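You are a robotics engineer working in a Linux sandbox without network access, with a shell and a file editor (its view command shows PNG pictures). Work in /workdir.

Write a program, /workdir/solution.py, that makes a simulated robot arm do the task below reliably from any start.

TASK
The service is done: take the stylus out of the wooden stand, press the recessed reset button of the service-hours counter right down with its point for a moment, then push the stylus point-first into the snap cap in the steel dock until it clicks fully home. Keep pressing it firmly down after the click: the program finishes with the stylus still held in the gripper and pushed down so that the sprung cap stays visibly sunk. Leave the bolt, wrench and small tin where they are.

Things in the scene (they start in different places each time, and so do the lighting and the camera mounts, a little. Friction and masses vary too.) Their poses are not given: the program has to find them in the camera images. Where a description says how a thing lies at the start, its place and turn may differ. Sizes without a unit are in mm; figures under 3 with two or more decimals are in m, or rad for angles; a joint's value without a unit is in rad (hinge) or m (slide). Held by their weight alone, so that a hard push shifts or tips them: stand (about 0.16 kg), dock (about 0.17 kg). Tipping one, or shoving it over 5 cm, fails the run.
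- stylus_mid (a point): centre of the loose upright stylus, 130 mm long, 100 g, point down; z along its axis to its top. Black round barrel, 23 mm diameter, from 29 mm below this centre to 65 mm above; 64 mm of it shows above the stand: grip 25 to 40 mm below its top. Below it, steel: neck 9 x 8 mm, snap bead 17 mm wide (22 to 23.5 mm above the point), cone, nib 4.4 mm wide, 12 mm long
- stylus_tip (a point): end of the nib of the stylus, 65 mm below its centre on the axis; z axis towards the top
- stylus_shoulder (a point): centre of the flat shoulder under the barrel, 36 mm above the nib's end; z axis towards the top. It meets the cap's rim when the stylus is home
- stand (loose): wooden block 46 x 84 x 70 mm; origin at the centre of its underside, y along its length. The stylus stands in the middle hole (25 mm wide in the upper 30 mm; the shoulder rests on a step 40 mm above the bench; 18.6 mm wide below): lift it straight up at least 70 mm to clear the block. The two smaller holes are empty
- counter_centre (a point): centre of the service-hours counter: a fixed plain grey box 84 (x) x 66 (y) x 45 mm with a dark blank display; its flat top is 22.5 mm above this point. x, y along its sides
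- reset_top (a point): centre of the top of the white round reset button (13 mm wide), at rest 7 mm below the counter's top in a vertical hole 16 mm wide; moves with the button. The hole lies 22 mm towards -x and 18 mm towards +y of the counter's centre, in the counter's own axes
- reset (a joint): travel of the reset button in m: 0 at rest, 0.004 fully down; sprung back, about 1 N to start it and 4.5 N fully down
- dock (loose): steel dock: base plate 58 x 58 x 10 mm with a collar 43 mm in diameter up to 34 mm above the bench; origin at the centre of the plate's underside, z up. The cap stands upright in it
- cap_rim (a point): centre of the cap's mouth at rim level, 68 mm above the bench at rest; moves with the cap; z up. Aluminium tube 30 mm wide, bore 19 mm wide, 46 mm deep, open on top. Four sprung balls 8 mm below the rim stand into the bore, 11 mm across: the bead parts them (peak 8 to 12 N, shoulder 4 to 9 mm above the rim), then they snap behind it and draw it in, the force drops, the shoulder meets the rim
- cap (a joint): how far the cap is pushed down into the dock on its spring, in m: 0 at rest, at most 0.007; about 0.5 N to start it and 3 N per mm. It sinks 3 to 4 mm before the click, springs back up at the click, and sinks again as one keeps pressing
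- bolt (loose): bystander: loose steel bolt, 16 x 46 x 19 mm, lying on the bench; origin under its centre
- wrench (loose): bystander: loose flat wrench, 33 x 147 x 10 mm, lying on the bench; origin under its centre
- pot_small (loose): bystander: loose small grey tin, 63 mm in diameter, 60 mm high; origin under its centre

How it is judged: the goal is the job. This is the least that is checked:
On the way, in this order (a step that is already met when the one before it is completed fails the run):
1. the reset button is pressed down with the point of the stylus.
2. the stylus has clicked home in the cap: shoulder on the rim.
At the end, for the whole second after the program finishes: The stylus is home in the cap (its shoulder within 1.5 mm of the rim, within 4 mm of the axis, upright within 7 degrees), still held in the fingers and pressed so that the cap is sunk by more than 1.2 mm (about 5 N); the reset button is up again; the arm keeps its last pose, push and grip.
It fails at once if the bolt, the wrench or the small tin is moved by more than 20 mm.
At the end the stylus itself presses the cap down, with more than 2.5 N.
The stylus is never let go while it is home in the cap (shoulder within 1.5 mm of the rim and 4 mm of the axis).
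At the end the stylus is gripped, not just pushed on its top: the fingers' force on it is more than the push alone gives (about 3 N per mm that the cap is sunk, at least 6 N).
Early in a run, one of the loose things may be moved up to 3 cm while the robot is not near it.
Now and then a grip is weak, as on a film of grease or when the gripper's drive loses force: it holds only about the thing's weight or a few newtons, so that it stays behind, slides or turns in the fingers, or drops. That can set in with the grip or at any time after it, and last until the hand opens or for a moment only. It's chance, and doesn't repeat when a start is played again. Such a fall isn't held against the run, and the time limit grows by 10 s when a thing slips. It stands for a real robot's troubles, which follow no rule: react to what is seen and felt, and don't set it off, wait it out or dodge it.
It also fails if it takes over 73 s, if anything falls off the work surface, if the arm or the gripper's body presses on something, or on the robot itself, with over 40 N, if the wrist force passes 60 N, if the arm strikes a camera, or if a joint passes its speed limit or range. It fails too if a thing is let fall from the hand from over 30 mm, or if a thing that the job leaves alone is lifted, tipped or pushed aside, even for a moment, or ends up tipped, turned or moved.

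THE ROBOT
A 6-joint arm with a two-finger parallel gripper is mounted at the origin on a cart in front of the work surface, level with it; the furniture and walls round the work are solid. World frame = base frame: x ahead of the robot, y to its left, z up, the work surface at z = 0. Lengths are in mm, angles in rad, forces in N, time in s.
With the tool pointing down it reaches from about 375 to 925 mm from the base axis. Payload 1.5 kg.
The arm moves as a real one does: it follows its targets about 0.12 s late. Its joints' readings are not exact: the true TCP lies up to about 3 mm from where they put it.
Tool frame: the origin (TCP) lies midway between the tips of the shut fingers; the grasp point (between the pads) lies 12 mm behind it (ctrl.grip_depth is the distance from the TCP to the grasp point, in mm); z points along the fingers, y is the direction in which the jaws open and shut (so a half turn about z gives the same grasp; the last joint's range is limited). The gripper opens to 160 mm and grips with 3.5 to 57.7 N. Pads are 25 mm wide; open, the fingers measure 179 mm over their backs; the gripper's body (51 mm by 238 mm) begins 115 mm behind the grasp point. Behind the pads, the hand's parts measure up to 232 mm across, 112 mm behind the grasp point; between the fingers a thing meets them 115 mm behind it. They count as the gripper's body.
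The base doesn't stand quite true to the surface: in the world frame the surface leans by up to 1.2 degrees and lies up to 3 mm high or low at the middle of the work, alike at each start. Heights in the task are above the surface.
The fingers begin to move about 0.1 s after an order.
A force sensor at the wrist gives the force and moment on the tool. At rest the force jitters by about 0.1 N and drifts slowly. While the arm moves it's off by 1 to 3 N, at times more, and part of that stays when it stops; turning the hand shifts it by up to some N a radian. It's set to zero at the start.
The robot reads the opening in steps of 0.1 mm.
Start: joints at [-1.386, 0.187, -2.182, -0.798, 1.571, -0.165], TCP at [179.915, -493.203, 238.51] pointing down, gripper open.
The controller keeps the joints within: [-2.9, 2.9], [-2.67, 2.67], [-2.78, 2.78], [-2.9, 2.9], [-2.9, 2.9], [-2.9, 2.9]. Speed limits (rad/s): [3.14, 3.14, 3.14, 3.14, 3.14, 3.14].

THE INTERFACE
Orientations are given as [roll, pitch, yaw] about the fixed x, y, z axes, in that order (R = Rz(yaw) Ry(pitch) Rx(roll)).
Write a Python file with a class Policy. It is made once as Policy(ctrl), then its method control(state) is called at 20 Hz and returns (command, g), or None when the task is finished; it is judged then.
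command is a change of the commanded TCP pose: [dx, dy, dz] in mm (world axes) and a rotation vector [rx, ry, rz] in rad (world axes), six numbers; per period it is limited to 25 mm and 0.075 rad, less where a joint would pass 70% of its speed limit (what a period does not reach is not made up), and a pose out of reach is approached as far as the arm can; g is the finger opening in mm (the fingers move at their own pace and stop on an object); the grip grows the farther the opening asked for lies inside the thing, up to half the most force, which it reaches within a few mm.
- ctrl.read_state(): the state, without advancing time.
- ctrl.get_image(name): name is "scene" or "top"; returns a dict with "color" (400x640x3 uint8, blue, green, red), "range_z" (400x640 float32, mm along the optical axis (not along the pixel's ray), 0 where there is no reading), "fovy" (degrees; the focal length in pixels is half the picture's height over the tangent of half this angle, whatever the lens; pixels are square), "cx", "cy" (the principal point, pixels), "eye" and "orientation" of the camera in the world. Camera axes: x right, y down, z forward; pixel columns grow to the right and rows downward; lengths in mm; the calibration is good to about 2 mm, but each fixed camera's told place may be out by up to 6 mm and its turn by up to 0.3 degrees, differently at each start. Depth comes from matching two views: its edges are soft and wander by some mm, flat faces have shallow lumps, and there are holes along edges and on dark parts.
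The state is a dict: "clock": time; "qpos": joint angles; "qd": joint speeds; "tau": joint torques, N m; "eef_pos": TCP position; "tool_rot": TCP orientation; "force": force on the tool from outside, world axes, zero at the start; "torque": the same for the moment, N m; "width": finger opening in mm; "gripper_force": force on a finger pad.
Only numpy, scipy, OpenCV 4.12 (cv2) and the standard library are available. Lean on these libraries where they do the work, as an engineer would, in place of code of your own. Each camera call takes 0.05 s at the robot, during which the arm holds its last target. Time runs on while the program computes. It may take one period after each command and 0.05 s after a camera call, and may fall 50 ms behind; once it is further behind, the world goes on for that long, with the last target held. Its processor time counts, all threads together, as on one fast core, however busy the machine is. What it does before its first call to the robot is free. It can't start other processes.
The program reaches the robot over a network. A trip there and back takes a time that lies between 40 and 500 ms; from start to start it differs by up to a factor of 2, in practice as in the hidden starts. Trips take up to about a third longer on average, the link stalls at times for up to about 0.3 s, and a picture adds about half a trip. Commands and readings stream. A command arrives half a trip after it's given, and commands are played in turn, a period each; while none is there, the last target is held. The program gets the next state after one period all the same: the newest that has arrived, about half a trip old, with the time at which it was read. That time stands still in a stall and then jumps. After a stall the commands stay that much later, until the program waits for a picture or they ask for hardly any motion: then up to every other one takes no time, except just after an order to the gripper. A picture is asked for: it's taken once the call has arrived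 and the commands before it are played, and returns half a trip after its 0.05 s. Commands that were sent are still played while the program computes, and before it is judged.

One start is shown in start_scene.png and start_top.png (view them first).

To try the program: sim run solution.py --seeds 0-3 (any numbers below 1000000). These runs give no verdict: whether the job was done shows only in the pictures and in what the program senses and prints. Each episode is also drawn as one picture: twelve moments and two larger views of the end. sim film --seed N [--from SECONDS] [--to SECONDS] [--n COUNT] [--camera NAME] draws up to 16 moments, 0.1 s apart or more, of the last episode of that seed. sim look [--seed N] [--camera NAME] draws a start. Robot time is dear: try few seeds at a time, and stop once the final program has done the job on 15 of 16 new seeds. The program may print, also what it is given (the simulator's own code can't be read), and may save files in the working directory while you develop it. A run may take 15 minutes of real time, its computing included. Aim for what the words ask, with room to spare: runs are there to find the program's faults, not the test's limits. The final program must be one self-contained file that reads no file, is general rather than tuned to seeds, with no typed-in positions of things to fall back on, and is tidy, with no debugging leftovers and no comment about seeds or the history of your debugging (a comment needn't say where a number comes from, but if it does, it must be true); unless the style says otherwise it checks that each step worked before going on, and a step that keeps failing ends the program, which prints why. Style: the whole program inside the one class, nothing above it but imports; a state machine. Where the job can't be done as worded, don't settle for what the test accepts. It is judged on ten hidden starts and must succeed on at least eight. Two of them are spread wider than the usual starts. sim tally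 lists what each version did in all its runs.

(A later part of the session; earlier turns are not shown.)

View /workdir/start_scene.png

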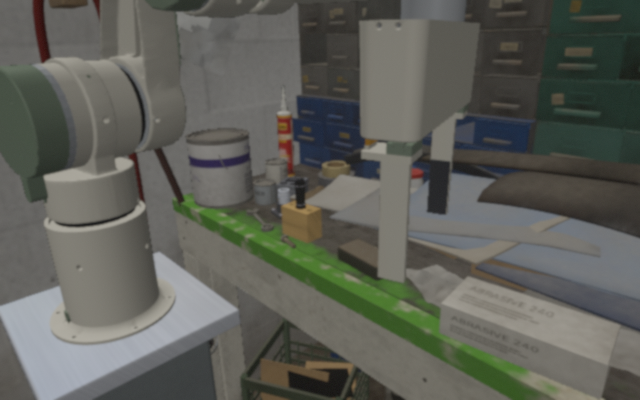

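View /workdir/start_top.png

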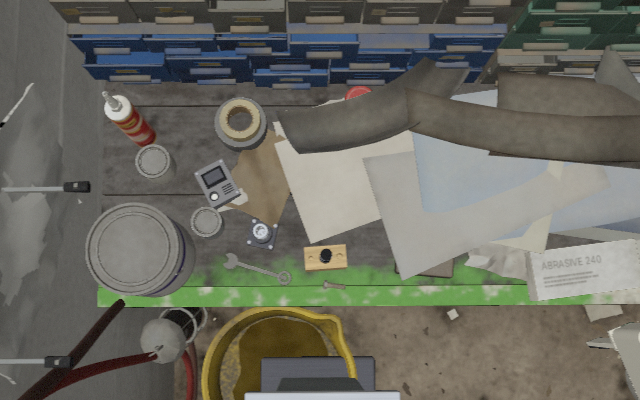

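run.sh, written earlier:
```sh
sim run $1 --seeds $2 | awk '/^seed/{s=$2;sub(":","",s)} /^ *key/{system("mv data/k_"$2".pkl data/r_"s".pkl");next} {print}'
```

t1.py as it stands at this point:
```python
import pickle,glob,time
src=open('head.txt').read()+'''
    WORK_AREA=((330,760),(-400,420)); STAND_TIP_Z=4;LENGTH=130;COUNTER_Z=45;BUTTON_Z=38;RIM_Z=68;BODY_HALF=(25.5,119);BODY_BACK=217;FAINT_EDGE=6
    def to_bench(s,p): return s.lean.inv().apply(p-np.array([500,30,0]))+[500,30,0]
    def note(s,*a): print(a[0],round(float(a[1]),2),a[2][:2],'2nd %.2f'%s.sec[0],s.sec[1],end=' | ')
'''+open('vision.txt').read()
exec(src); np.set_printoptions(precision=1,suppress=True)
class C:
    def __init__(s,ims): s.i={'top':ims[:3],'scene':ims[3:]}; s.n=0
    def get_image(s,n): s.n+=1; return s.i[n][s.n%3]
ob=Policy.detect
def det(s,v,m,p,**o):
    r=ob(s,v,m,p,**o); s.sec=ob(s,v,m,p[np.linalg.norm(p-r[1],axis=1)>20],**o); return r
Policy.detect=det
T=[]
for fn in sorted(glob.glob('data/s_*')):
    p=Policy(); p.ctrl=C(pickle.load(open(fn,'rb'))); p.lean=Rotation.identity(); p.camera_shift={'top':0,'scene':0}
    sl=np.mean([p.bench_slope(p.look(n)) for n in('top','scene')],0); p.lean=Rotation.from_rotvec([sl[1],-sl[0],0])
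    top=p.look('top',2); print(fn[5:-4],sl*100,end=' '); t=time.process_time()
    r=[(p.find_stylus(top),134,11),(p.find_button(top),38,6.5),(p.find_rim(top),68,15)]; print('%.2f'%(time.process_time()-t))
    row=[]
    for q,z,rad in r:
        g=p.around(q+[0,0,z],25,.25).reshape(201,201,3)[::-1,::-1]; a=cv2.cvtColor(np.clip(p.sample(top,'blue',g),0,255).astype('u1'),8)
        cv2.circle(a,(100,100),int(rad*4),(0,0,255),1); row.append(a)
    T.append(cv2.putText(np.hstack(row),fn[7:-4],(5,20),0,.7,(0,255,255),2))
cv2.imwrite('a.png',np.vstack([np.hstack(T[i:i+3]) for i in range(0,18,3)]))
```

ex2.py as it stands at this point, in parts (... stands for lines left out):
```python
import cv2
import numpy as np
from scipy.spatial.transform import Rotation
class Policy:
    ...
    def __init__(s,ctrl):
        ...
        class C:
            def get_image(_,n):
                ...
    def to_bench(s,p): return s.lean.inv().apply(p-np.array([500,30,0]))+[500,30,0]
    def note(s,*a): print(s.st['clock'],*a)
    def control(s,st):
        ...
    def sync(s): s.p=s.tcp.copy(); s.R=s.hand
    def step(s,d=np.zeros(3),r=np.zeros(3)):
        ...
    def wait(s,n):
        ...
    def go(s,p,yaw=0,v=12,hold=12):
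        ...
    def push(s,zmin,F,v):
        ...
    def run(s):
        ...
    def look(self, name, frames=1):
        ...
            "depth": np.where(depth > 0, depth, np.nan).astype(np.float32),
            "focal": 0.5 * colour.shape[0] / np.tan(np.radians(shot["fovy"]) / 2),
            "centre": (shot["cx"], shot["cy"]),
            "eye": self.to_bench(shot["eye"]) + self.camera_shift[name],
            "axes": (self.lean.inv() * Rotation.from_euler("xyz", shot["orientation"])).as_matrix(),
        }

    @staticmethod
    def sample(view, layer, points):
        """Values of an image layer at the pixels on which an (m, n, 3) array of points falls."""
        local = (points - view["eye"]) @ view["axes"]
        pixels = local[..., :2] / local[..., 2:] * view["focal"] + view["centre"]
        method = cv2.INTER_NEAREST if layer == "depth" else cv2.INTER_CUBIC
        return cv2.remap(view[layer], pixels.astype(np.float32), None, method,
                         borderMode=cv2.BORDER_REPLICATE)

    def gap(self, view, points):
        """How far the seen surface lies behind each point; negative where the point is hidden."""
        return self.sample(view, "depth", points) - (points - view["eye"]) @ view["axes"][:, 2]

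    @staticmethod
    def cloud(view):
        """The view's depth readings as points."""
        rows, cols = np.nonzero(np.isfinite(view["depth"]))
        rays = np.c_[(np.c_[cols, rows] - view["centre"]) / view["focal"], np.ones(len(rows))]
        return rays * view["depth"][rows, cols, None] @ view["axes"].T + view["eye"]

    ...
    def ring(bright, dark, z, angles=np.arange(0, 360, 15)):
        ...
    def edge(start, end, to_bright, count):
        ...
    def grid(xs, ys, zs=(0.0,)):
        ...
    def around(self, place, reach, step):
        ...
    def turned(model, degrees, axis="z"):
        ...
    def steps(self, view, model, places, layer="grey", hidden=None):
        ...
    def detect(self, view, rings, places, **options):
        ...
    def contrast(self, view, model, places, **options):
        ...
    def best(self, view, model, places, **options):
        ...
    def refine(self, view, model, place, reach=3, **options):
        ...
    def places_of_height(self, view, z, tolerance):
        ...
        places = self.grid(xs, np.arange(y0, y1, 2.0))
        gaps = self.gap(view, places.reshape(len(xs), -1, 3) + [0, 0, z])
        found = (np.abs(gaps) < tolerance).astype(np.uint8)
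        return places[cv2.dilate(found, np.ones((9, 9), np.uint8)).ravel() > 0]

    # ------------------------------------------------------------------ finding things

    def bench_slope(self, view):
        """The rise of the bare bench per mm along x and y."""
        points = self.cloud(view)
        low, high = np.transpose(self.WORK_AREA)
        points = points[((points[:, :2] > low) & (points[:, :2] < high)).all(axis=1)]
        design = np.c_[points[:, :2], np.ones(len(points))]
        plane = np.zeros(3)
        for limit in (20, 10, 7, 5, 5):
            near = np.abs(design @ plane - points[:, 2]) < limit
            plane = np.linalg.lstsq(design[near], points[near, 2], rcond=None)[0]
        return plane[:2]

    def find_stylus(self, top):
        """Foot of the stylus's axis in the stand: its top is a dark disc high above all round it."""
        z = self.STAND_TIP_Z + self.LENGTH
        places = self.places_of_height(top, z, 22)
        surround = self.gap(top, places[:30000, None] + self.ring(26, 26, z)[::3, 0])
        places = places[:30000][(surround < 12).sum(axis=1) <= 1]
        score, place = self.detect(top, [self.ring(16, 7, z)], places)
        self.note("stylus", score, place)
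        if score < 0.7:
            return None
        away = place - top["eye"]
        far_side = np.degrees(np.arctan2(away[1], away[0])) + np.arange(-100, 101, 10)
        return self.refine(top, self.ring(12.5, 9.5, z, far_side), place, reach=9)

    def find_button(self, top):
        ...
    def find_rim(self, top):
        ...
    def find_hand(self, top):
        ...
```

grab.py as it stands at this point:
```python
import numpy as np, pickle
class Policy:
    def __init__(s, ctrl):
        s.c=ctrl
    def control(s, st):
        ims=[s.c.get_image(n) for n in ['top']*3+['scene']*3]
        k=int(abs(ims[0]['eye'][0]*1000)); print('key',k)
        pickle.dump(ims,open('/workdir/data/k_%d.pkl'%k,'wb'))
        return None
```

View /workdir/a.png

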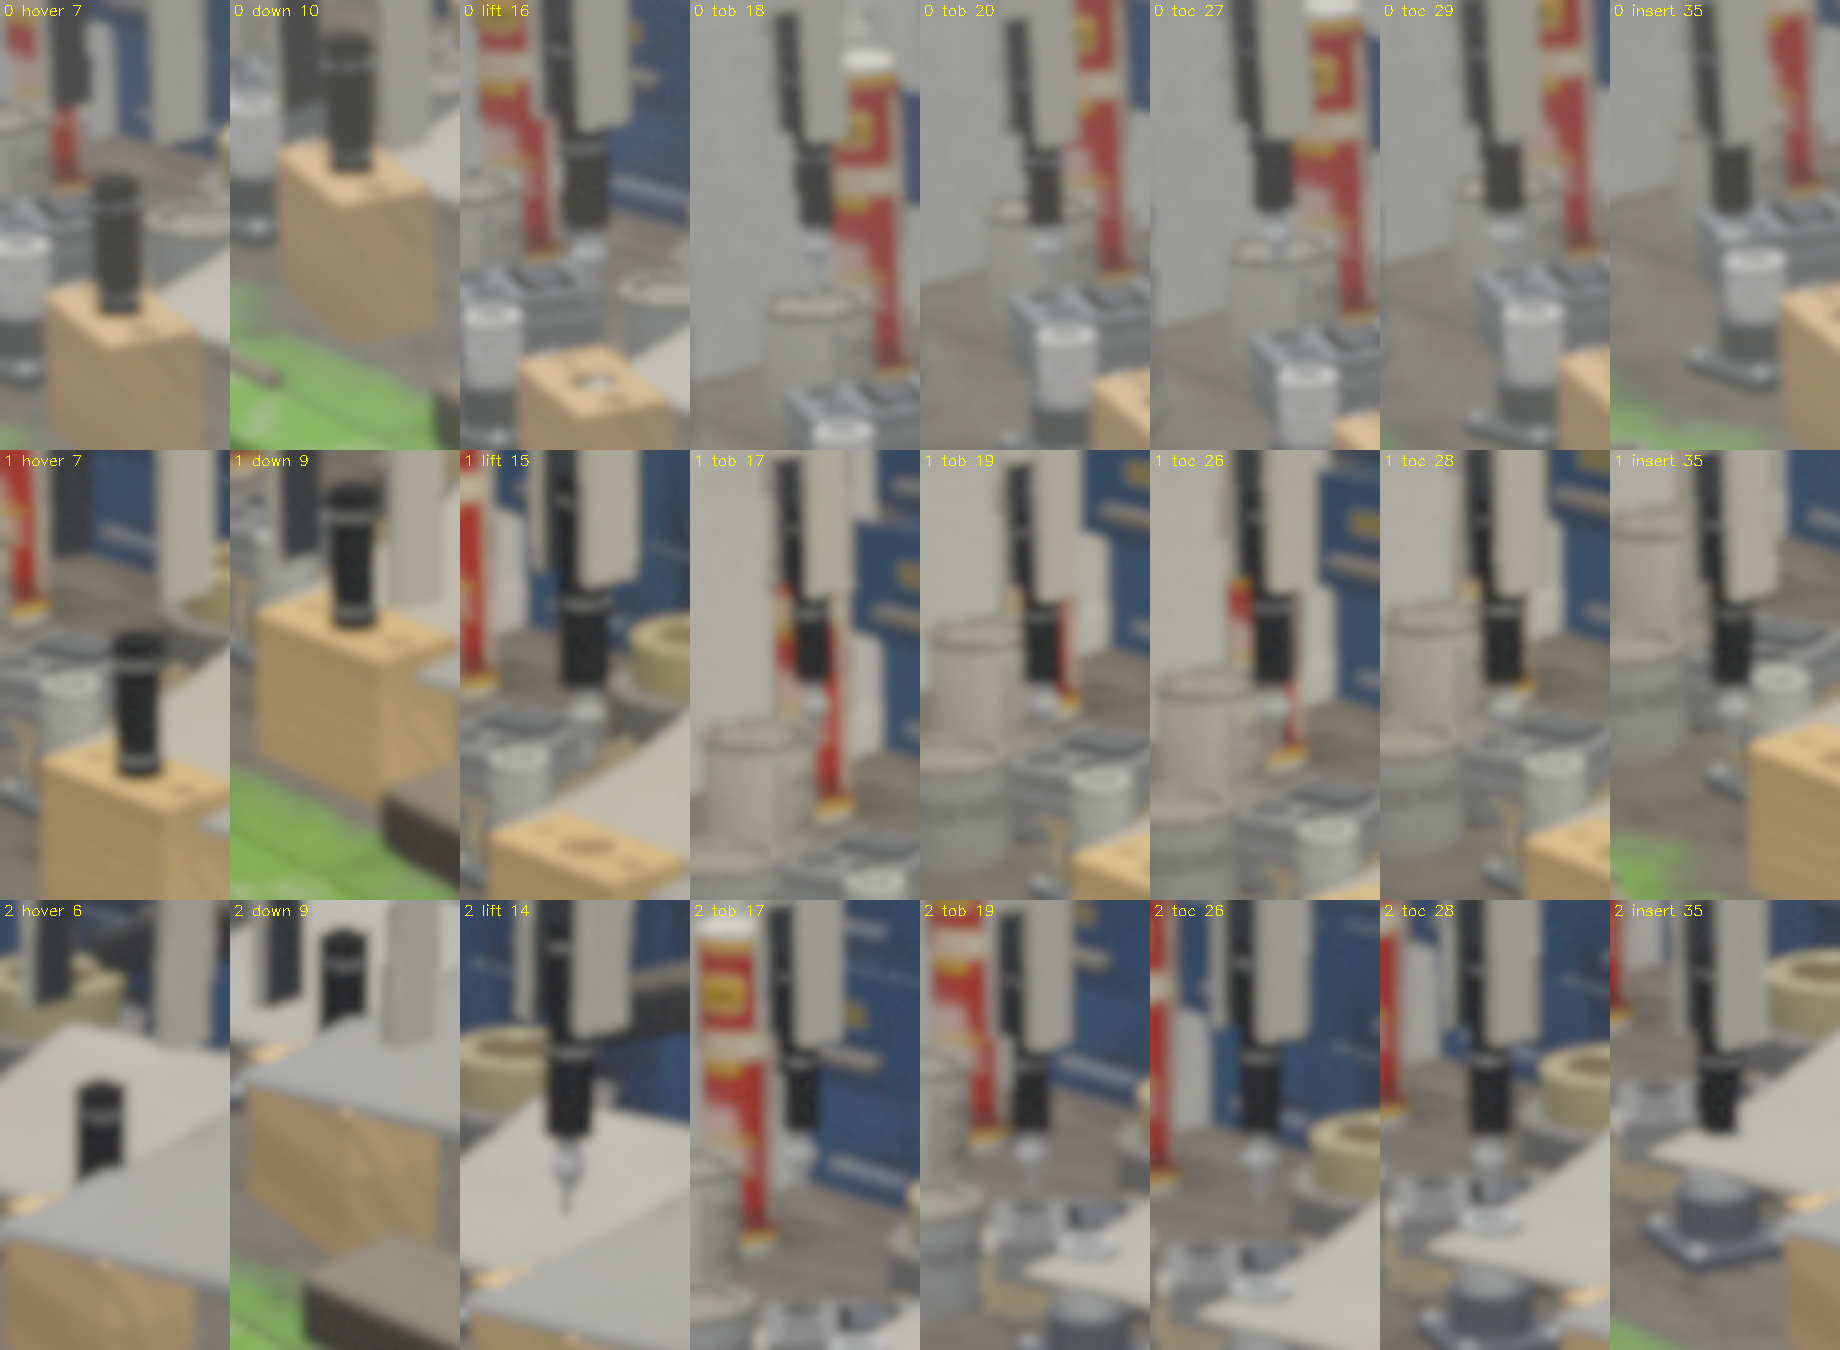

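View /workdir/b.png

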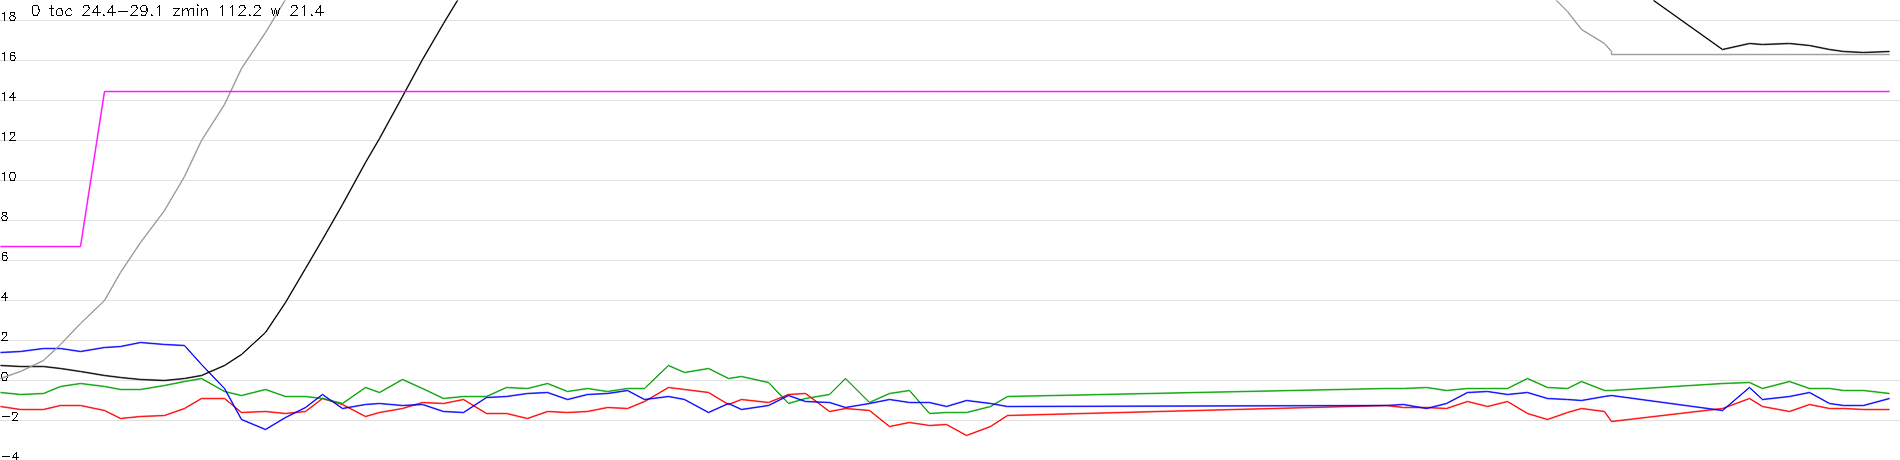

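```bash
cd /workdir; cat > motion.txt <<'E'
    """Take the stylus, press the reset button with it, click it into the cap and keep pressing.

    A state machine: each state is a generator that yields one command per period and returns
    the name of the next state. Places are in the bench frame (mm), which is the world frame
    turned so that the bench is level. The hand's rotation is the identity when it points down
    with its jaws along y.
    """

    PERIOD = 0.05
    UP = np.array([0.0, 0.0, 1.0])
    DOWNWARD = Rotation.from_euler("x", np.pi)

    # The things: heights above the bench, and lengths from the stylus's point.
    STAND_Z, STAND_TIP_Z = 70.0, 4.0
    COUNTER_Z, BUTTON_Z, BUTTON_TRAVEL = 45.0, 38.0, 4.0
    RIM_Z = 68.0
    LENGTH, SHOULDER, BARREL_RADIUS = 130.0, 36.0, 11.0

    # The hand.
    BODY_HALF, BODY_BACK = (25.5, 119.0), 217.0     # the gripper body's back face, above the TCP
    GRASP_Z = 90.0                                  # TCP height: grips 32 mm below the stylus's top
    PIVOT = 22.0                                    # middle of the pads' contact, above the TCP
    OPEN, SHUT = 90.0, 10.0
    FIRM_GRIP = 24.0                                # N on a pad; a sound grip gives 29

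    # The work.
    WORK_AREA = ((330, 720), (-320, 380))
    VANTAGE_X, VANTAGE_Y = 460.0, 180.0             # parked to one side, the arm bares the other
    CARRY_Z = 109.0                                 # height of the point when travelling
    BUTTON_FORCE, HOLD_FORCE = 8.0, 12.0
    SEARCH = np.array([[0, 0, 0], [1, 0, 0], [-1, 0, 0], [0.5, 0.87, 0], [-0.5, -0.87, 0],
                       [-0.5, 0.87, 0], [0.5, -0.87, 0], [2, 0, 0], [-2, 0, 0]])
    FAINT_EDGE = 6.0                                # grey levels

    def __init__(self, ctrl):
        self.ctrl = ctrl
        self.states = {
            "survey": self.survey, "sight_stylus": self.sight_stylus, "approach": self.approach,
            "grip": self.grip, "lift": self.lift, "reseat": self.reseat,
            "aim_at_button": self.aim_at_button, "press": self.press,
            "sight_dock": self.sight_dock, "aim_at_cap": self.aim_at_cap,
            "insert": self.insert, "hold": self.hold,
        }
        self.name = "survey"
        self.running = self.survey()
        self.setbacks = {}

        self.lean = Rotation.identity()
        self.camera_shift = {"top": np.zeros(3), "scene": np.zeros(3)}
        self.stand = self.button = self.dock = None     # feet of their axes
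        self.stand_view = None                          # scene view when the stylus was sighted
        self.covered_dock_view = None                   # top view in which the rim didn't show
        self.pressed = False

        self.readings = []
        self.tcp = self.hand = self.target = self.target_hand = None
        self.opening = self.OPEN
        self.force_zero = np.zeros(3)
        self.slide = self.pitch = 0.0                   # the stylus in the hand: mm out, degrees

    def control(self, state):
        self.read(state)
        while self.name in self.states:
            try:
                return next(self.running)
            except StopIteration as end:
                self.name = end.value
                if self.name in self.states:
                    self.running = self.states[self.name]()
        return None

    def retry(self, why, state, limit=3):
        """Go on with `state` after a setback, unless the same setback keeps coming."""
        self.setbacks[why] = self.setbacks.get(why, 0) + 1
        if self.setbacks[why] > limit:
            print(f"Giving up: {why}.")
            return "failed"
        print(f"{self.readings[-1]['clock']:.1f} s: {why}; next: {state}.")
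        return state

    # ------------------------------------------------------------------ states

    def survey(self):
        """Measure the bench's lean and find the things while the arm is out of the way."""
        slope = np.mean([self.bench_plane(self.look(name))[:2] for name in ("top", "scene")], axis=0)
        self.lean = self.lean * Rotation.from_rotvec([slope[1], -slope[0], 0])
        top = self.look("top", 2)
        self.stand, self.button, self.dock = self.find_stylus(top), self.find_button(top), self.find_rim(top)
        yield from self.wait(0.2)
        self.target, self.target_hand = self.tcp, self.hand
        if self.stand is None or self.button is None:
            return self.retry("the stylus or the reset button is not to be seen", "survey")
        return "sight_stylus"

    def sight_stylus(self):
        """Look at the stylus from close by, as the stand may have been moved."""
        self.opening, self.slide, self.pitch = self.OPEN, 0.0, 0.0
        yield from self.park(self.stand[1] < 0)
        self.stand_view = self.look("scene")
        top = self.look("top", 2)
        stand = self.find_stylus(top)
        if stand is None:
            return self.retry("the stylus is not upright in its stand", "sight_stylus", limit=1)
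        self.stand = stand
        return "approach"

    def approach(self):
        """Hover over the stylus and tie both cameras to the hand there."""
        yield from self.move(self.stand + self.UP * (self.STAND_TIP_Z + self.LENGTH + 40))
        if not self.calibrate_top():
            return self.retry("the top camera doesn't make out the hand", "sight_stylus")
        scene = self.look("scene")
        if self.stylus_moved(self.stand_view, scene):
            return self.retry("the stand has been moved", "sight_stylus")
        self.calibrate_scene(scene, self.stand, 104, 128)
        return "grip"

    def grip(self):
        """Close gently on the barrel and raise it a little, still inside its hole."""
        self.slide = self.pitch = 0.0
        grasp = self.stand + self.UP * self.GRASP_Z
        yield from self.move(grasp, speed=120)
        yield from self.set_opening(30)
        for self.opening in np.linspace(30, 20, 9):
            yield self.command()
        self.opening = self.SHUT
        yield from self.wait(0.5)
        if not self.holding():
            yield from self.set_opening(self.OPEN)
            yield from self.rise()
            return self.retry("the fingers missed the stylus", "sight_stylus")
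        if self.firm():
            yield from self.glide(grasp + self.UP * 15, speed=60)
            yield from self.wait(0.15)
        if not self.firm():
            yield from self.tare()
            yield from self.feel(self.STAND_TIP_Z, speed=15, force=5)
            yield from self.set_opening(45)
            return self.retry("the grip is weak", "grip")
        return "lift"

    def lift(self):
        yield from self.move(self.tcp_for(self.stand, self.CARRY_Z), speed=110)
        return self.check_grasp() or ("sight_dock" if self.pressed else "aim_at_button")

    def reseat(self):
        """Put the stylus back into the stand and let go, so as to grip it afresh."""
        yield from self.move(self.tcp_for(self.stand, self.CARRY_Z), speed=180)
        if not self.holding():
            return self.retry("the stylus has left the fingers", "sight_stylus")
        self.measure_grasp(self.look("scene"))
        yield from self.move(self.tcp_for(self.stand, self.STAND_Z + 5), speed=100)
        yield from self.tare()
        if (yield from self.feel(self.STAND_Z - 6, speed=15, force=1.4)):
            yield from self.rise()
            return self.retry("the point misses the stand's hole", "reseat", limit=1)
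        entry = self.STAND_Z - self.SHOULDER
        for offset in self.SEARCH * 1.3:
            yield from self.glide(self.tcp_for(self.stand + offset, entry + 4), speed=60)
            if not (yield from self.feel(entry - 6, speed=12, force=1.4)):
                break
            self.slide += self.tip_z() - entry
        else:
            yield from self.rise()
            return self.retry("the barrel won't enter the stand", "reseat", limit=1)
        self.stand = self.stand + offset
        fingers_clear = self.STAND_Z + 4 - self.tcp_for(self.stand, 0)[2]
        yield from self.feel(max(self.STAND_TIP_Z + 2, fingers_clear), speed=20, force=1.6)
        yield from self.set_opening(45)
        return "grip"

    def aim_at_button(self):
        yield from self.move(self.tcp_for(self.button, self.CARRY_Z))
        self.calibrate_top()
        return self.check_grasp() or "press"

    def press(self):
        """Press until the button bottoms. Its soft travel tells it from the counter's top."""
        bottom = self.BUTTON_Z - self.BUTTON_TRAVEL
        for offset in self.SEARCH[:7] * 6:
            yield from self.move(self.tcp_for(self.button + offset, self.COUNTER_Z + 4), speed=120)
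            yield from self.tare()
            start = len(self.readings)
            stopped = yield from self.feel(bottom - 8, speed=9, force=self.BUTTON_FORCE, ease=True)
            travel = self.travel_between(start, 0.9, 6.0) if stopped else np.inf
            if travel > 2.2:
                break
        if 2.2 < travel < 7:
            yield from self.wait(0.3)
            self.pressed = self.force()[2] > 6
        yield from self.rise()
        if self.pressed:
            return "sight_dock"
        if travel <= 2.2:
            return self.retry("the point doesn't find the button's hole", "reseat", limit=1)
        return self.retry("the stylus slid in the fingers on the button", "reseat")

    def sight_dock(self):
        """Find the dock where it is now: from above, or from the side if it's covered."""
        left = self.dock is None or self.dock[1] < 0
        for side in (left, not left):
            yield from self.park(side)
            top = self.look("top", 2)
            dock, self.covered_dock_view = self.find_rim(top), None
            if dock is None:
                dock, self.covered_dock_view = self.find_dock(self.look("scene", 2), top), top
            if dock is not None:
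                self.dock = dock
                return "aim_at_cap"
        return self.retry("the dock is not to be seen", "sight_dock", limit=1)

    def aim_at_cap(self):
        yield from self.move(self.tcp_for(self.dock, self.CARRY_Z))
        self.calibrate_top()
        trouble = self.check_grasp()
        if trouble is None and self.covered_dock_view is not None:
            scene = self.look("scene", 3)
            shoulder = self.CARRY_Z + self.SHOULDER
            if self.pitch == 0:
                self.calibrate_scene(scene, self.tcp * [1, 1, 0], shoulder + 6, shoulder + 30)
            dock = self.find_dock(scene, self.covered_dock_view, near=self.dock)
            if dock is not None:
                self.dock = dock
        return trouble or "insert"

    def insert(self):
        """Push the bead through the balls, until the force collapses with the click."""
        for offset in self.SEARCH[:7] * 8:
            yield from self.move(self.tcp_for(self.dock + offset, self.RIM_Z + 5), speed=120)
            yield from self.tare()
            if not (yield from self.feel(self.RIM_Z - 11, speed=16, force=3)):
                break
        else:
            yield from self.rise()
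            return self.retry("the point doesn't find the cap's mouth", "sight_dock", limit=1)
        start = len(self.readings)
        blocked = yield from self.feel(self.RIM_Z - self.SHOULDER - 8, speed=10, force=17, ease=True,
                                       until=lambda: self.clicked(start))
        if self.clicked(start):
            return "hold"
        yield from self.rise()
        if blocked or self.pushes(start).max() < 1.2:
            return self.retry("the stylus didn't click into the cap", "sight_dock")
        return self.retry("the stylus slid in the fingers in the cap", "reseat")

    def hold(self):
        """Sink the cap with the stylus home. The hand must stay shut now, even if it slides."""
        fingers_clear = self.RIM_Z + 6 - self.tcp_for(self.dock, 0)[2]
        yield from self.feel(fingers_clear, speed=8, force=self.HOLD_FORCE, ease=True)
        push = self.force()[2]
        if not self.holding() or push < 0.7 * self.HOLD_FORCE:
            return self.retry("the stylus is home, but slides in the fingers when pressed", "hold")
        print(f"Done: button pressed, stylus clicked home and held down with {push:.1f} N.")
        return "done"

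    # ------------------------------------------------------------------ what the arm feels

    def read(self, state):
        self.readings.append(state)
        self.tcp = self.to_bench(state["eef_pos"])
        self.hand = self.lean.inv() * Rotation.from_euler("xyz", state["tool_rot"]) * self.DOWNWARD
        if self.target is None:
            self.target, self.target_hand = self.tcp, self.hand

    def to_bench(self, point):
        middle = np.r_[np.mean(self.WORK_AREA, axis=1), 0]
        return self.lean.apply(point - middle, inverse=True) + middle

    def holding(self):
        return 18 < self.readings[-1]["width"] < 26

    def firm(self):
        return self.readings[-1]["gripper_force"] > self.FIRM_GRIP

    def tare(self):
        yield from self.wait(0.1)
        self.force_zero = np.mean([r["force"] for r in self.readings[-4:]], axis=0)

    def force(self):
        return np.mean([r["force"] for r in self.readings[-2:]], axis=0) - self.force_zero

    def pushes(self, start):
        """The upward force on the tool in each reading from `start` on."""
        return np.array([r["force"][2] for r in self.readings[start:]]) - self.force_zero[2]

    def travel_between(self, start, low, high):
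        """How far the hand sank while the push last grew from `low` to `high`."""
        pushes = self.pushes(start - 1)
        heights = np.array([r["eef_pos"][2] for r in self.readings[start - 1:]])
        last_below = [heights[pushes < level].min(initial=heights[0]) for level in (low, high)]
        return last_below[0] - last_below[1]

    def clicked(self, start):
        """Whether the push rose and then fell to less than even a sliding grip would give."""
        pushes = self.pushes(start)
        return bool(np.any((pushes < 1.3) & (np.maximum.accumulate(pushes) - pushes > 3)))

    def check_grasp(self):
        """Bring the stylus's pose in the hand up to date; name the remedy if the grasp is bad."""
        if not self.holding():
            return self.retry("the stylus has left the fingers", "sight_stylus")
        self.measure_grasp(self.look("scene"))
        if not self.firm():
            return self.retry("the grip is weak", "reseat")
        if abs(self.slide) > 18 or abs(self.pitch) > 10:
            return self.retry("the stylus has shifted in the fingers", "reseat")
        return None

    # ------------------------------------------------------------------ moving

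    def command(self, shift=(0, 0, 0), turn=(0, 0, 0)):
        self.target = self.target + shift
        self.target_hand = Rotation.from_rotvec(turn) * self.target_hand
        return np.r_[self.lean.apply(shift), self.lean.apply(turn)], float(self.opening)

    def wait(self, seconds):
        for _ in range(round(seconds / self.PERIOD)):
            yield self.command()

    def set_opening(self, opening):
        self.opening = opening
        for _ in range(40):
            yield self.command()
            if abs(self.readings[-1]["width"] - opening) < 4:
                return

    def upright_hand(self):
        """The hand's rotation that holds the stylus upright."""
        return Rotation.from_euler("y", -self.pitch, degrees=True)

    def tcp_for(self, foot, z):
        """The TCP's place that puts the point of the upright stylus z above `foot`."""
        to_pivot = self.GRASP_Z - self.STAND_TIP_Z + self.PIVOT + self.slide
        return foot + self.UP * (z + to_pivot) - self.upright_hand().apply(self.UP * self.PIVOT)

    def tip_z(self):
        return self.tcp[2] - self.tcp_for(0, 0)[2]

    def glide(self, goal, speed):
        """Send a smooth straight move, without waiting for the arm to arrive."""
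        shift = goal - self.target
        turn = (self.upright_hand() * self.target_hand.inv()).as_rotvec()
        seconds = 0.35 + max(np.linalg.norm(shift) / speed, np.linalg.norm(turn) / 0.7)
        phases = np.linspace(0, np.pi, round(seconds / self.PERIOD) + 1)
        for share in np.diff(-np.cos(phases) / 2):
            yield self.command(shift * share, turn * share)

    def settle(self, seconds):
        """Wait until the readings are `seconds` newer and show the arm at rest."""
        end = self.readings[-1]["clock"] + seconds
        while True:
            yield self.command()
            now = self.readings[-1]
            if now["clock"] >= end + (0 if np.abs(now["qd"]).max() < 0.015 else 1):
                return

    def move(self, goal, speed=260):
        """Move through free space, making up for whatever the arm fell short by."""
        for _ in range(3):
            yield from self.glide(goal, speed)
            yield from self.settle(0.35)
            if np.linalg.norm(self.tcp - goal) > 1.5:
                yield from self.settle(0.5)
            if np.linalg.norm(self.tcp - goal) <= 1.5:
                return
            self.target, self.target_hand = self.tcp, self.hand

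    def rise(self):
        yield from self.glide(np.r_[self.target[:2], self.tcp_for(0, self.CARRY_Z)[2]], speed=120)

    def park(self, left):
        side = self.VANTAGE_Y if left else -self.VANTAGE_Y
        yield from self.move(self.tcp_for(np.array([self.VANTAGE_X, side, 0]), self.CARRY_Z))

    def feel(self, z, speed, force, ease=False, until=lambda: False):
        """Lower the point to height z, giving way sideways; tell whether `force` stopped it.

        With `ease` the descent slows as the push nears `force`. It pauses while readings stall.
        """
        floor = self.tcp_for(0, z)[2]
        while self.target[2] > floor and self.force()[2] < force:
            if until():
                return False
            if self.readings[-1]["clock"] == self.readings[-2]["clock"]:
                yield self.command()
                continue
            felt = self.force()
            rate = min(speed, 1.5 + force - felt[2]) if ease else speed
            give = 0.3 * np.clip(felt[:2] - np.clip(felt[:2], -0.5, 0.5), -5, 5)
            yield self.command(np.r_[give, -rate] * self.PERIOD)
        reached = self.force()[2] >= force
        yield from self.settle(0.3)
        return reached or self.force()[2] >= force

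E
python3 - <<'E'
s=open('vision.txt').read()
a=s.index('    def bench_slope'); 
s=s[:a]+'''    def bench_plane(self, view):
        """The bare bench as the view has it: z = plane @ (x, y, 1)."""
        points = self.cloud(view)
        low, high = np.transpose(self.WORK_AREA)
        points = points[((points[:, :2] > low) & (points[:, :2] < high)).all(axis=1)]
        design = np.c_[points[:, :2], np.ones(len(points))]
        plane = np.zeros(3)
        for limit in (20, 10, 7, 5, 5):
            near = np.abs(design @ plane - points[:, 2]) < limit
            plane = np.linalg.lstsq(design[near], points[near, 2], rcond=None)[0]
        return plane

    def find_stylus(self, top):
        """The standing stylus: its top is a dark disc, high above all that is round it."""
        z = self.STAND_TIP_Z + self.LENGTH
        places = self.places_of_height(top, z, 22)[:30000]
        if len(places) == 0:
            return None
        surround = self.gap(top, places[:, None] + self.ring(26, 26, z)[::2, 0])
        middle = self.gap(top, places[:, None] + self.ring(4, 4, z)[::4, 0])
        lone = ((surround < 12).sum(axis=1) <= 1) & ((middle > 40).sum(axis=1) <= 2)
        score, place = self.detect(top, [self.ring(16, 7, z)], places[lone])
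        if score < 0.86:
            return None
        away, _ = self.bearings(top, place)
        far_side = np.degrees(np.arctan2(away[1], away[0])) + np.arange(-100, 101, 10)
        return self.refine(top, self.ring(12.5, 9.5, z, far_side), place, reach=9)

    def find_button(self, top):
        """The reset button: a white disc in a dark ring on the counter's grey top."""
        z = self.COUNTER_Z
        rings = [self.ring(3, 8.7, z - 2), self.ring(12.7, 8.7, z), self.ring(3, 12.7, z - 2)]
        score, place = self.detect(top, rings, self.places_of_height(top, z, 15))
        if score < 0.6:
            return None
        return self.refine(top, np.r_[self.ring(5, 8, self.BUTTON_Z), self.ring(11.8, 8.8, z)], place)

    def find_rim(self, top):
        """The cap from above: its rim is a bright ring, which stands out best in blue."""
        z = self.RIM_Z
        rings = [self.ring(12.3, 17, z), self.ring(12.3, 7.8, z)]
        score, place = self.detect(top, rings, self.places_of_height(top, z, 22), layer="blue")
        if score < 0.53:
            return None
        return self.refine(top, np.r_[self.ring(13.3, 16.7, z), self.ring(11.2, 7.8, z)], place, layer="blue")

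    def dock_screws(self, yaw):
        """The bright screw heads in the corners of the dock's dark plate."""
        screw = self.ring(1, 6.5, 11, np.arange(0, 360, 45))
        return self.turned(np.concatenate([screw + c for c in self.grid([-23, 23], [-23, 23])]), yaw)

    def dock_from_side(self, view, place, yaw):
        """The dock's screws, its bright cap, its dark collar and the near foot of its plate."""
        away, _ = self.bearings(view, place)
        front = np.degrees(np.arctan2(-away[1], -away[0])) + np.arange(-45, 46, 15)
        cap_on_collar = np.stack([self.ring(15, 15, 41, front)[:, 0], self.ring(21.5, 21.5, 27, front)[:, 0]], 1)
        parts = [self.dock_screws(yaw), cap_on_collar, self.flanks(view, place, 15, 40, 62, 4)[:, ::-1],
                 self.flanks(view, place, 21.5, 16, 32, 5)]
        foot = self.edge([29, -24, 0], [29, 24, 0], np.array([0, 0, -3]), 6)
        for side in yaw + np.arange(0, 360, 90):
            if self.turned(np.array([1.0, 0, 0]), side) @ away < 0:
                parts.append(self.turned(foot, side))
        return np.concatenate(parts)

    def find_dock(self, scene, top, near=None):
        """The dock from the side, trimmed by those of its screws that show from above."""
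        if near is None:
            places = self.places_of_height(scene, 20, 30)[:30000]
            away, _ = self.bearings(scene, places.mean(axis=0))
            collar = self.gap(scene, places[:, None] + self.UP * 18 - away * 21.5)[:, 0]
            overhead = self.gap(top, places[:, None] + self.ring(12, 12, self.RIM_Z)[::6, 0])
            places = places[(np.abs(collar) < 16) & ~(overhead > 25).all(axis=1)]
            if len(places) == 0:
                return None
        else:
            places = self.around(near, 16, 2)
        yaws = np.arange(0, 90, 10)
        for reach, step in ((4, 0.5), (0, 1)):
            middle = places.mean(axis=0)
            fits = [(*self.best(scene, self.dock_from_side(scene, middle, yaw), places, hidden=40), yaw)
                    for yaw in yaws]
            score, place, yaw = max(fits, key=lambda fit: fit[0])
            places, yaws = self.around(place, reach, step), yaw + np.arange(-8, 9, 2)
        if score < 0.7:
            return None
        away, across = self.bearings(scene, place)
        places = place + self.grid(np.arange(-9, 9.1, 0.5), np.arange(-2, 2.1, 0.5)) @ [away, across, self.UP]
        score, trimmed = self.best(top, self.dock_screws(yaw), places)
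        return trimmed if score > 0.9 else place

    # ------------------------------------------------------------------ hand and eye

    def calibrate_top(self):
        """Shift the top camera, and what it has found, so that it sees the hand where it is."""
        top = self.look("top")
        hx, hy = self.BODY_HALF
        sides = [self.edge([sx * hx, sy * 60, 0], [sx * hx, sy * 105, 0], [-sx * 1.3, 0, 0], 8)
                 for sx in (-1, 1) for sy in (-1, 1)]
        ends = [self.edge([-13, sy * hy, 0], [13, sy * hy, 0], [0, -sy * 1.3, 0], 10) for sy in (-1, 1)]
        outline = np.concatenate(sides + ends) @ self.hand.as_matrix().T
        expected = self.tcp + self.hand.apply(self.UP * self.BODY_BACK)
        models = [self.turned(outline, yaw) for yaw in np.linspace(-1, 1, 7)]
        fits = [(*self.best(top, model, self.around(expected, 16, 1)), model) for model in models]
        score, place, model = max(fits, key=lambda fit: fit[0])
        if score < 1.3:
            return False
        shift = expected - self.refine(top, model, place)
        self.camera_shift["top"] = self.camera_shift["top"] + shift
        self.button = self.button + shift
        if not self.holding():
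            self.stand = self.stand + shift
        if self.covered_dock_view is not None:
            self.covered_dock_view["eye"] += shift
        elif self.dock is not None:
            self.dock = self.dock + shift
        return True

    def calibrate_scene(self, scene, foot, low, high):
        """Shift the scene camera to agree with the barrel, the gripper's side and the bench.

        The barrel is known to stand over `foot` and to show between the heights low and high.
        """
        _, across = self.bearings(scene, foot)
        barrel = self.flanks(scene, foot, self.BARREL_RADIUS, low, high, 10)
        _, seen = self.best(scene, barrel, foot + np.arange(-15, 15, 0.2)[:, None] * across)
        points = self.cloud(scene)
        x, y, z = self.hand.apply(points - self.tcp, inverse=True).T
        side = x[(np.abs(x + self.BODY_HALF[0]) < 20) & (np.abs(y) < 90) & (z > 150) & (z < 195)]
        bench = points[(np.linalg.norm(points - foot, axis=1) < 150) & (points[:, 0] > self.WORK_AREA[0][0])]
        level = self.bench_plane(scene) @ np.r_[foot[:2], 1]
        bench = bench[np.abs(bench[:, 2] - level) < 4, 2]
        errors = [(seen - foot) @ across,
                  np.median(side) + self.BODY_HALF[0] if len(side) > 50 else 0,
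                  np.median(bench) if len(bench) > 50 else level]
        self.camera_shift["scene"] = self.camera_shift["scene"] - np.linalg.solve([across, [1, 0, 0], self.UP], errors)

    def stylus_moved(self, before, after):
        """Whether two scene views differ round the top of the standing stylus."""
        away, across = self.bearings(after, self.stand)
        patch = self.stand + self.grid([0], np.arange(-24, 25, 2), np.arange(70, 141, 2)) @ [away, across, self.UP]
        change = self.sample(after, "grey", patch[None]) - self.sample(before, "grey", patch[None])
        return np.mean(np.abs(change) > 20) > 0.03

    def measure_grasp(self, scene):
        """Find how the stylus has slid and turned in the fingers, from the barrel's free end."""
        pivot = self.tcp + self.hand.apply(self.UP * self.PIVOT)
        away, across = self.bearings(scene, pivot)
        to_shoulder = self.PIVOT + self.GRASP_Z - self.STAND_TIP_Z - self.SHOULDER
        end = self.edge(-5 * across - 10 * away, 5 * across - 10 * away, -2.5 * self.UP, 10)
        bead = np.array([[-11 * self.UP + k * across, 8 * self.UP + k * across] for k in range(-4, 5, 2)])
        model = np.r_[self.flanks(scene, pivot, self.BARREL_RADIUS, 2, 24, 8), end, bead]
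        slides = np.arange(-30.0, 43.0)
        hand_pitch = np.degrees(self.hand.as_rotvec()[1])
        fits = []
        for pitch in np.arange(-35, 35.1, 0.5):
            axis = self.turned(self.UP, pitch + hand_pitch, "y")
            scores = self.contrast(scene, self.turned(model, pitch + hand_pitch, "y"),
                                   pivot - (to_shoulder + slides)[:, None] * axis)
            fits.append((scores.max(), slides[scores.argmax()], pitch))
        score, slide, pitch = max(fits)
        if score > 1.3:
            self.slide = slide if abs(slide) > 3 else 0.0
            self.pitch = pitch if abs(pitch) > 2 else 0.0
'''
s=s.replace('''    @staticmethod
    def grid(''','''    def flanks(self, view, foot, radius, low, high, count):
        """Pairs across both outlines of a dark upright cylinder that stands near `foot`."""
        _, across = self.bearings(view, foot)
        return np.concatenate([
            self.edge(out * radius + self.UP * low, out * radius + self.UP * high, out * 2.5, count)
            for out in (across, -across)])

    def bearings(self, view, place):
        """Level unit vectors at a place: away from the camera, and across its line of sight."""
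        away = (place - view["eye"]) * [1, 1, 0]
        away /= np.linalg.norm(away)
        return away, np.cross(self.UP, away)

    @staticmethod
    def grid(''')
open('solution.py','w').write(open('head.txt').read()+open('motion.txt').read()+s)
E
cat > devtail.txt <<'E'

import sys,pickle
np.set_printoptions(precision=2,suppress=True,linewidth=200)
Base=Policy
class Policy(Base):
    def __init__(s,ctrl):
        Base.__init__(s,ctrl); s.log=[]; s.ims=[]; s.prev=None; s.trace=[]
        class C:
            def get_image(_,n):
                im=ctrl.get_image(n); s.ims.append((s.name,n,s.readings[-1],im)); return im
        s.ctrl=C()
    def note(s,*a): s.trace.append('%.1f '%s.readings[-1]['clock']+' '.join('%.2f'%x if isinstance(x,(float,np.floating)) else str(x) for x in a))
    def control(s,st):
        r=Base.control(s,st); s.log.append((s.name,s.target.copy(),s.tcp,st))
        if s.name!=s.prev: s.note('>'+s.name); s.prev=s.name
        if r is None:
            s.note('end tipz',s.tip_z(),s.force(),'minpad',min([l[3]['gripper_force'] for l in s.log if l[0] in('lift','aim_at_button','press','sight_dock','aim_at_cap','insert','hold')],default=0.))
            print(' | '.join(s.trace))
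            k=int(abs(s.ims[0][3]['eye'][0]*1000)); print('key',k); pickle.dump((s.log,s.ims,dict(lean=s.lean.as_rotvec(),shift=s.camera_shift,dock=s.dock,stand=s.stand,button=s.button,trace=s.trace)),open('/workdir/data/k_%d.pkl'%k,'wb'))
        return r
    def detect(s,*a,**k):
        r=Base.detect(s,*a,**k); s.note(sys._getframe(1).f_code.co_name[5:],r[0],None if r[1] is None else r[1][:2]); return r
    def travel_between(s,*a):
        r=Base.travel_between(s,*a); s.note('travel',r,'tipz',s.tip_z(),s.force()); return r
E
cat > mk.py <<'E'
import sys
s=open('solution.py').read()
for a,b in [('        if score > 1.3:\n            self.slide','        self.note("grasp",score,slide,pitch)\n'),('        self.camera_shift["top"] = ','        self.note("hand",score,shift[:2])\n'),('        self.camera_shift["scene"] = ','        self.note("scal",np.array(errors))\n'),('        if score < 0.7:','        self.note("dock",score,place,yaw)\n'),('        return trimmed if','        self.note("trim",score,trimmed-place)\n')]:
    assert a in s,a
    s=s.replace(a,b+a)
open('dev.py','w').write(s+open('devtail.txt').read()+''.join(open(f).read() for f in sys.argv[1:]))
E
python3 mk.py; bash run.sh dev.py 0,1,12,38
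```

```text
seed 0: ran (34.35 s, 0.2 s of it while the program computed)
  peaks (forces smoothed over 0.04 s; joint_speed as a share of its limit): {'wrist_N': 13.0, 'joint_speed': 0.22}
  printed:
    Done: button pressed, stylus clicked home and held down with 13.9 N.
    0.0 stylus 0.98 [452.  18.] | 0.0 button 0.91 [564. 260.] | 0.0 rim 0.80 [486. 156.] | 0.0 >survey | 1.1 >sight_stylus | 4.8 stylus 0.98 [452.  18.] | 4.8 >approach | 6.8 hand 2.99 [-4.85  0.55] | 6.8 scal [-4.6   6.41  2.62] | 6.8 >grip | 10.8 >lift | 12.4 grasp 2.59 0.00 -0.50 | 12.4 >aim_at_button | 14.9 hand 3.20 [-1.85 -0.7 ] | 14.9 grasp 2.66 -3.00 -1.50 | 14.9 >press | 19.3 travel 4.08 tipz 32.74 [-1.95 -1.17 11.11] | 20.6 >sight_dock | 23.1 rim 0.79 [482. 140.] | 23.1 >aim_at_cap | 25.6 hand 2.96 [0.85 0.15] | 25.6 grasp 2.80 -2.00 0.00 | 25.6 >insert | 31.2 >hold | 32.9 >done | 32.9 end tipz 27.20 [-4.08 -0.85 13.89] minpad 28.83
seed 1: ran (34.2 s, 0.27 s of it while the program computed)
  peaks (forces smoothed over 0.04 s; joint_speed as a share of its limit): {'wrist_N': 12.42, 'joint_speed': 0.33}
  printed:
    Done: button pressed, stylus clicked home and held down with 13.5 N.
    0.0 stylus 0.98 [442. -22.] | 0.0 button 0.92 [542. 196.] | 0.0 rim 0.74 [482. 110.] | 0.0 >survey | 1.1 >sight_stylus | 5.9 stylus 0.98 [442. -22.] | 5.9 >approach | 8.0 hand 3.00 [ 3.  -5.7] | 8.0 scal [-3.8   3.26  0.76] | 8.0 >grip | 12.0 >lift | 13.6 grasp 2.81 -1.00 1.00 | 13.6 >aim_at_button | 15.9 hand 3.22 [-0.55  0.3 ] | 15.9 grasp 2.82 -1.00 0.00 | 15.9 >press | 20.3 travel 4.53 tipz 31.57 [-2.42 -0.93 11.34] | 21.6 >sight_dock | 23.8 rim 0.74 [506.  94.] | 23.8 >aim_at_cap | 25.9 hand 2.90 [0.15 0.  ] | 25.9 grasp 2.63 -2.00 -0.50 | 25.9 >insert | 31.2 >hold | 32.8 >done | 32.8 end tipz 26.59 [-4.2  -0.12 13.51] minpad 28.85
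seed 12: ran (34.58 s, 0.62 s of it while the program computed)
  peaks (forces smoothed over 0.04 s; joint_speed as a share of its limit): {'wrist_N': 13.6, 'joint_speed': 0.22}
  printed:
    10.7 s: the grip is weak; next: grip.
    Done: button pressed, stylus clicked home and held down with 13.3 N.
    0.0 stylus 0.94 [534.  28.] | 0.0 button 0.93 [514. 178.] | 0.0 rim 0.41 [666.  88.] | 0.0 >survey | 1.0 >sight_stylus | 4.6 stylus 0.94 [534.  28.] | 4.6 >approach | 6.7 hand 3.16 [-0.15 -2.3 ] | 6.7 scal [-0.2  -1.85 -3.34] | 6.7 >grip | 13.5 >lift | 15.0 grasp 2.36 0.00 1.00 | 15.0 >aim_at_button | 16.5 hand 3.26 [-0.7 -0.3] | 16.5 grasp 2.59 2.00 0.00 | 16.5 >press | 20.5 travel 3.86 tipz 33.57 [-1.94 -0.61 11.48] | 21.8 >sight_dock | 22.8 rim 0.41 [666.  86.] | 22.8 dock 1.42 [ 494. -146.    0.] 76 | 22.8 trim 0.89 [-4.3  -1.24  0.  ] | 22.8 >aim_at_cap | 25.7 hand 2.92 [1.85 0.7 ] | 25.7 grasp 2.68 0.00 0.50 | 25.7 scal [ 0.4  -0.21  0.74] | 25.7 dock 1.39 [ 493.  -146.5    0. ] 78 | 25.7 trim 0.98 [-1.05  0.4   0.  ] | 25.7 >insert | 31.6 >hold | 33.2 >done | 33.2 end tipz 27.80 [-3.85  2.5  13.34] minpad 28.85
seed 38: ran (32.66 s, 0.65 s of it while the program computed)
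  peaks (forces smoothed over 0.04 s; joint_speed as a share of its limit): {'wrist_N': 13.14, 'joint_speed': 0.21}
  printed:
    Done: button pressed, stylus clicked home and held down with 13.2 N.
    0.0 stylus 0.96 [510.  22.] | 0.0 button 0.94 [540. 180.] | 0.0 rim 0.40 [670.  90.] | 0.0 >survey | 1.0 >sight_stylus | 4.7 stylus 0.96 [510.  22.] | 4.7 >approach | 6.7 hand 3.02 [-2.85 -3.  ] | 6.7 scal [-0.6  -1.06 -1.86] | 6.7 >grip | 10.9 >lift | 12.5 grasp 2.82 3.00 1.00 | 12.5 >aim_at_button | 13.9 hand 3.28 [-0.45 -0.3 ] | 13.9 grasp 2.92 3.00 -0.50 | 13.9 >press | 18.4 travel 4.61 tipz 32.85 [-2.72 -0.8  13.72] | 19.7 >sight_dock | 20.7 rim 0.44 [666.  86.] | 20.7 dock 1.76 [ 515.5 -180.5    0. ] -2 | 20.7 trim 0.14 [-3.05 -5.    0.  ] | 20.7 >aim_at_cap | 24.0 hand 3.01 [1.15 1.15] | 24.0 grasp 2.86 0.00 0.00 | 24.0 scal [0.2  0.91 0.03] | 24.0 dock 1.74 [ 515. -180.    0.] 0 | 24.0 trim 0.13 [-1.87 -4.06  0.  ] | 24.0 >insert | 29.6 >hold | 31.2 >done | 31.2 end tipz 27.92 [-3.99  1.91 13.18] minpad 28.85
seed 0 drawn, picture: /workdir/pics/film_30_0.png
seed 1 drawn, picture: /workdir/pics/film_30_1.png
seed 12 drawn, picture: /workdir/pics/film_30_12.png
seed 38 drawn, picture: /workdir/pics/film_30_38.png
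4 run
```

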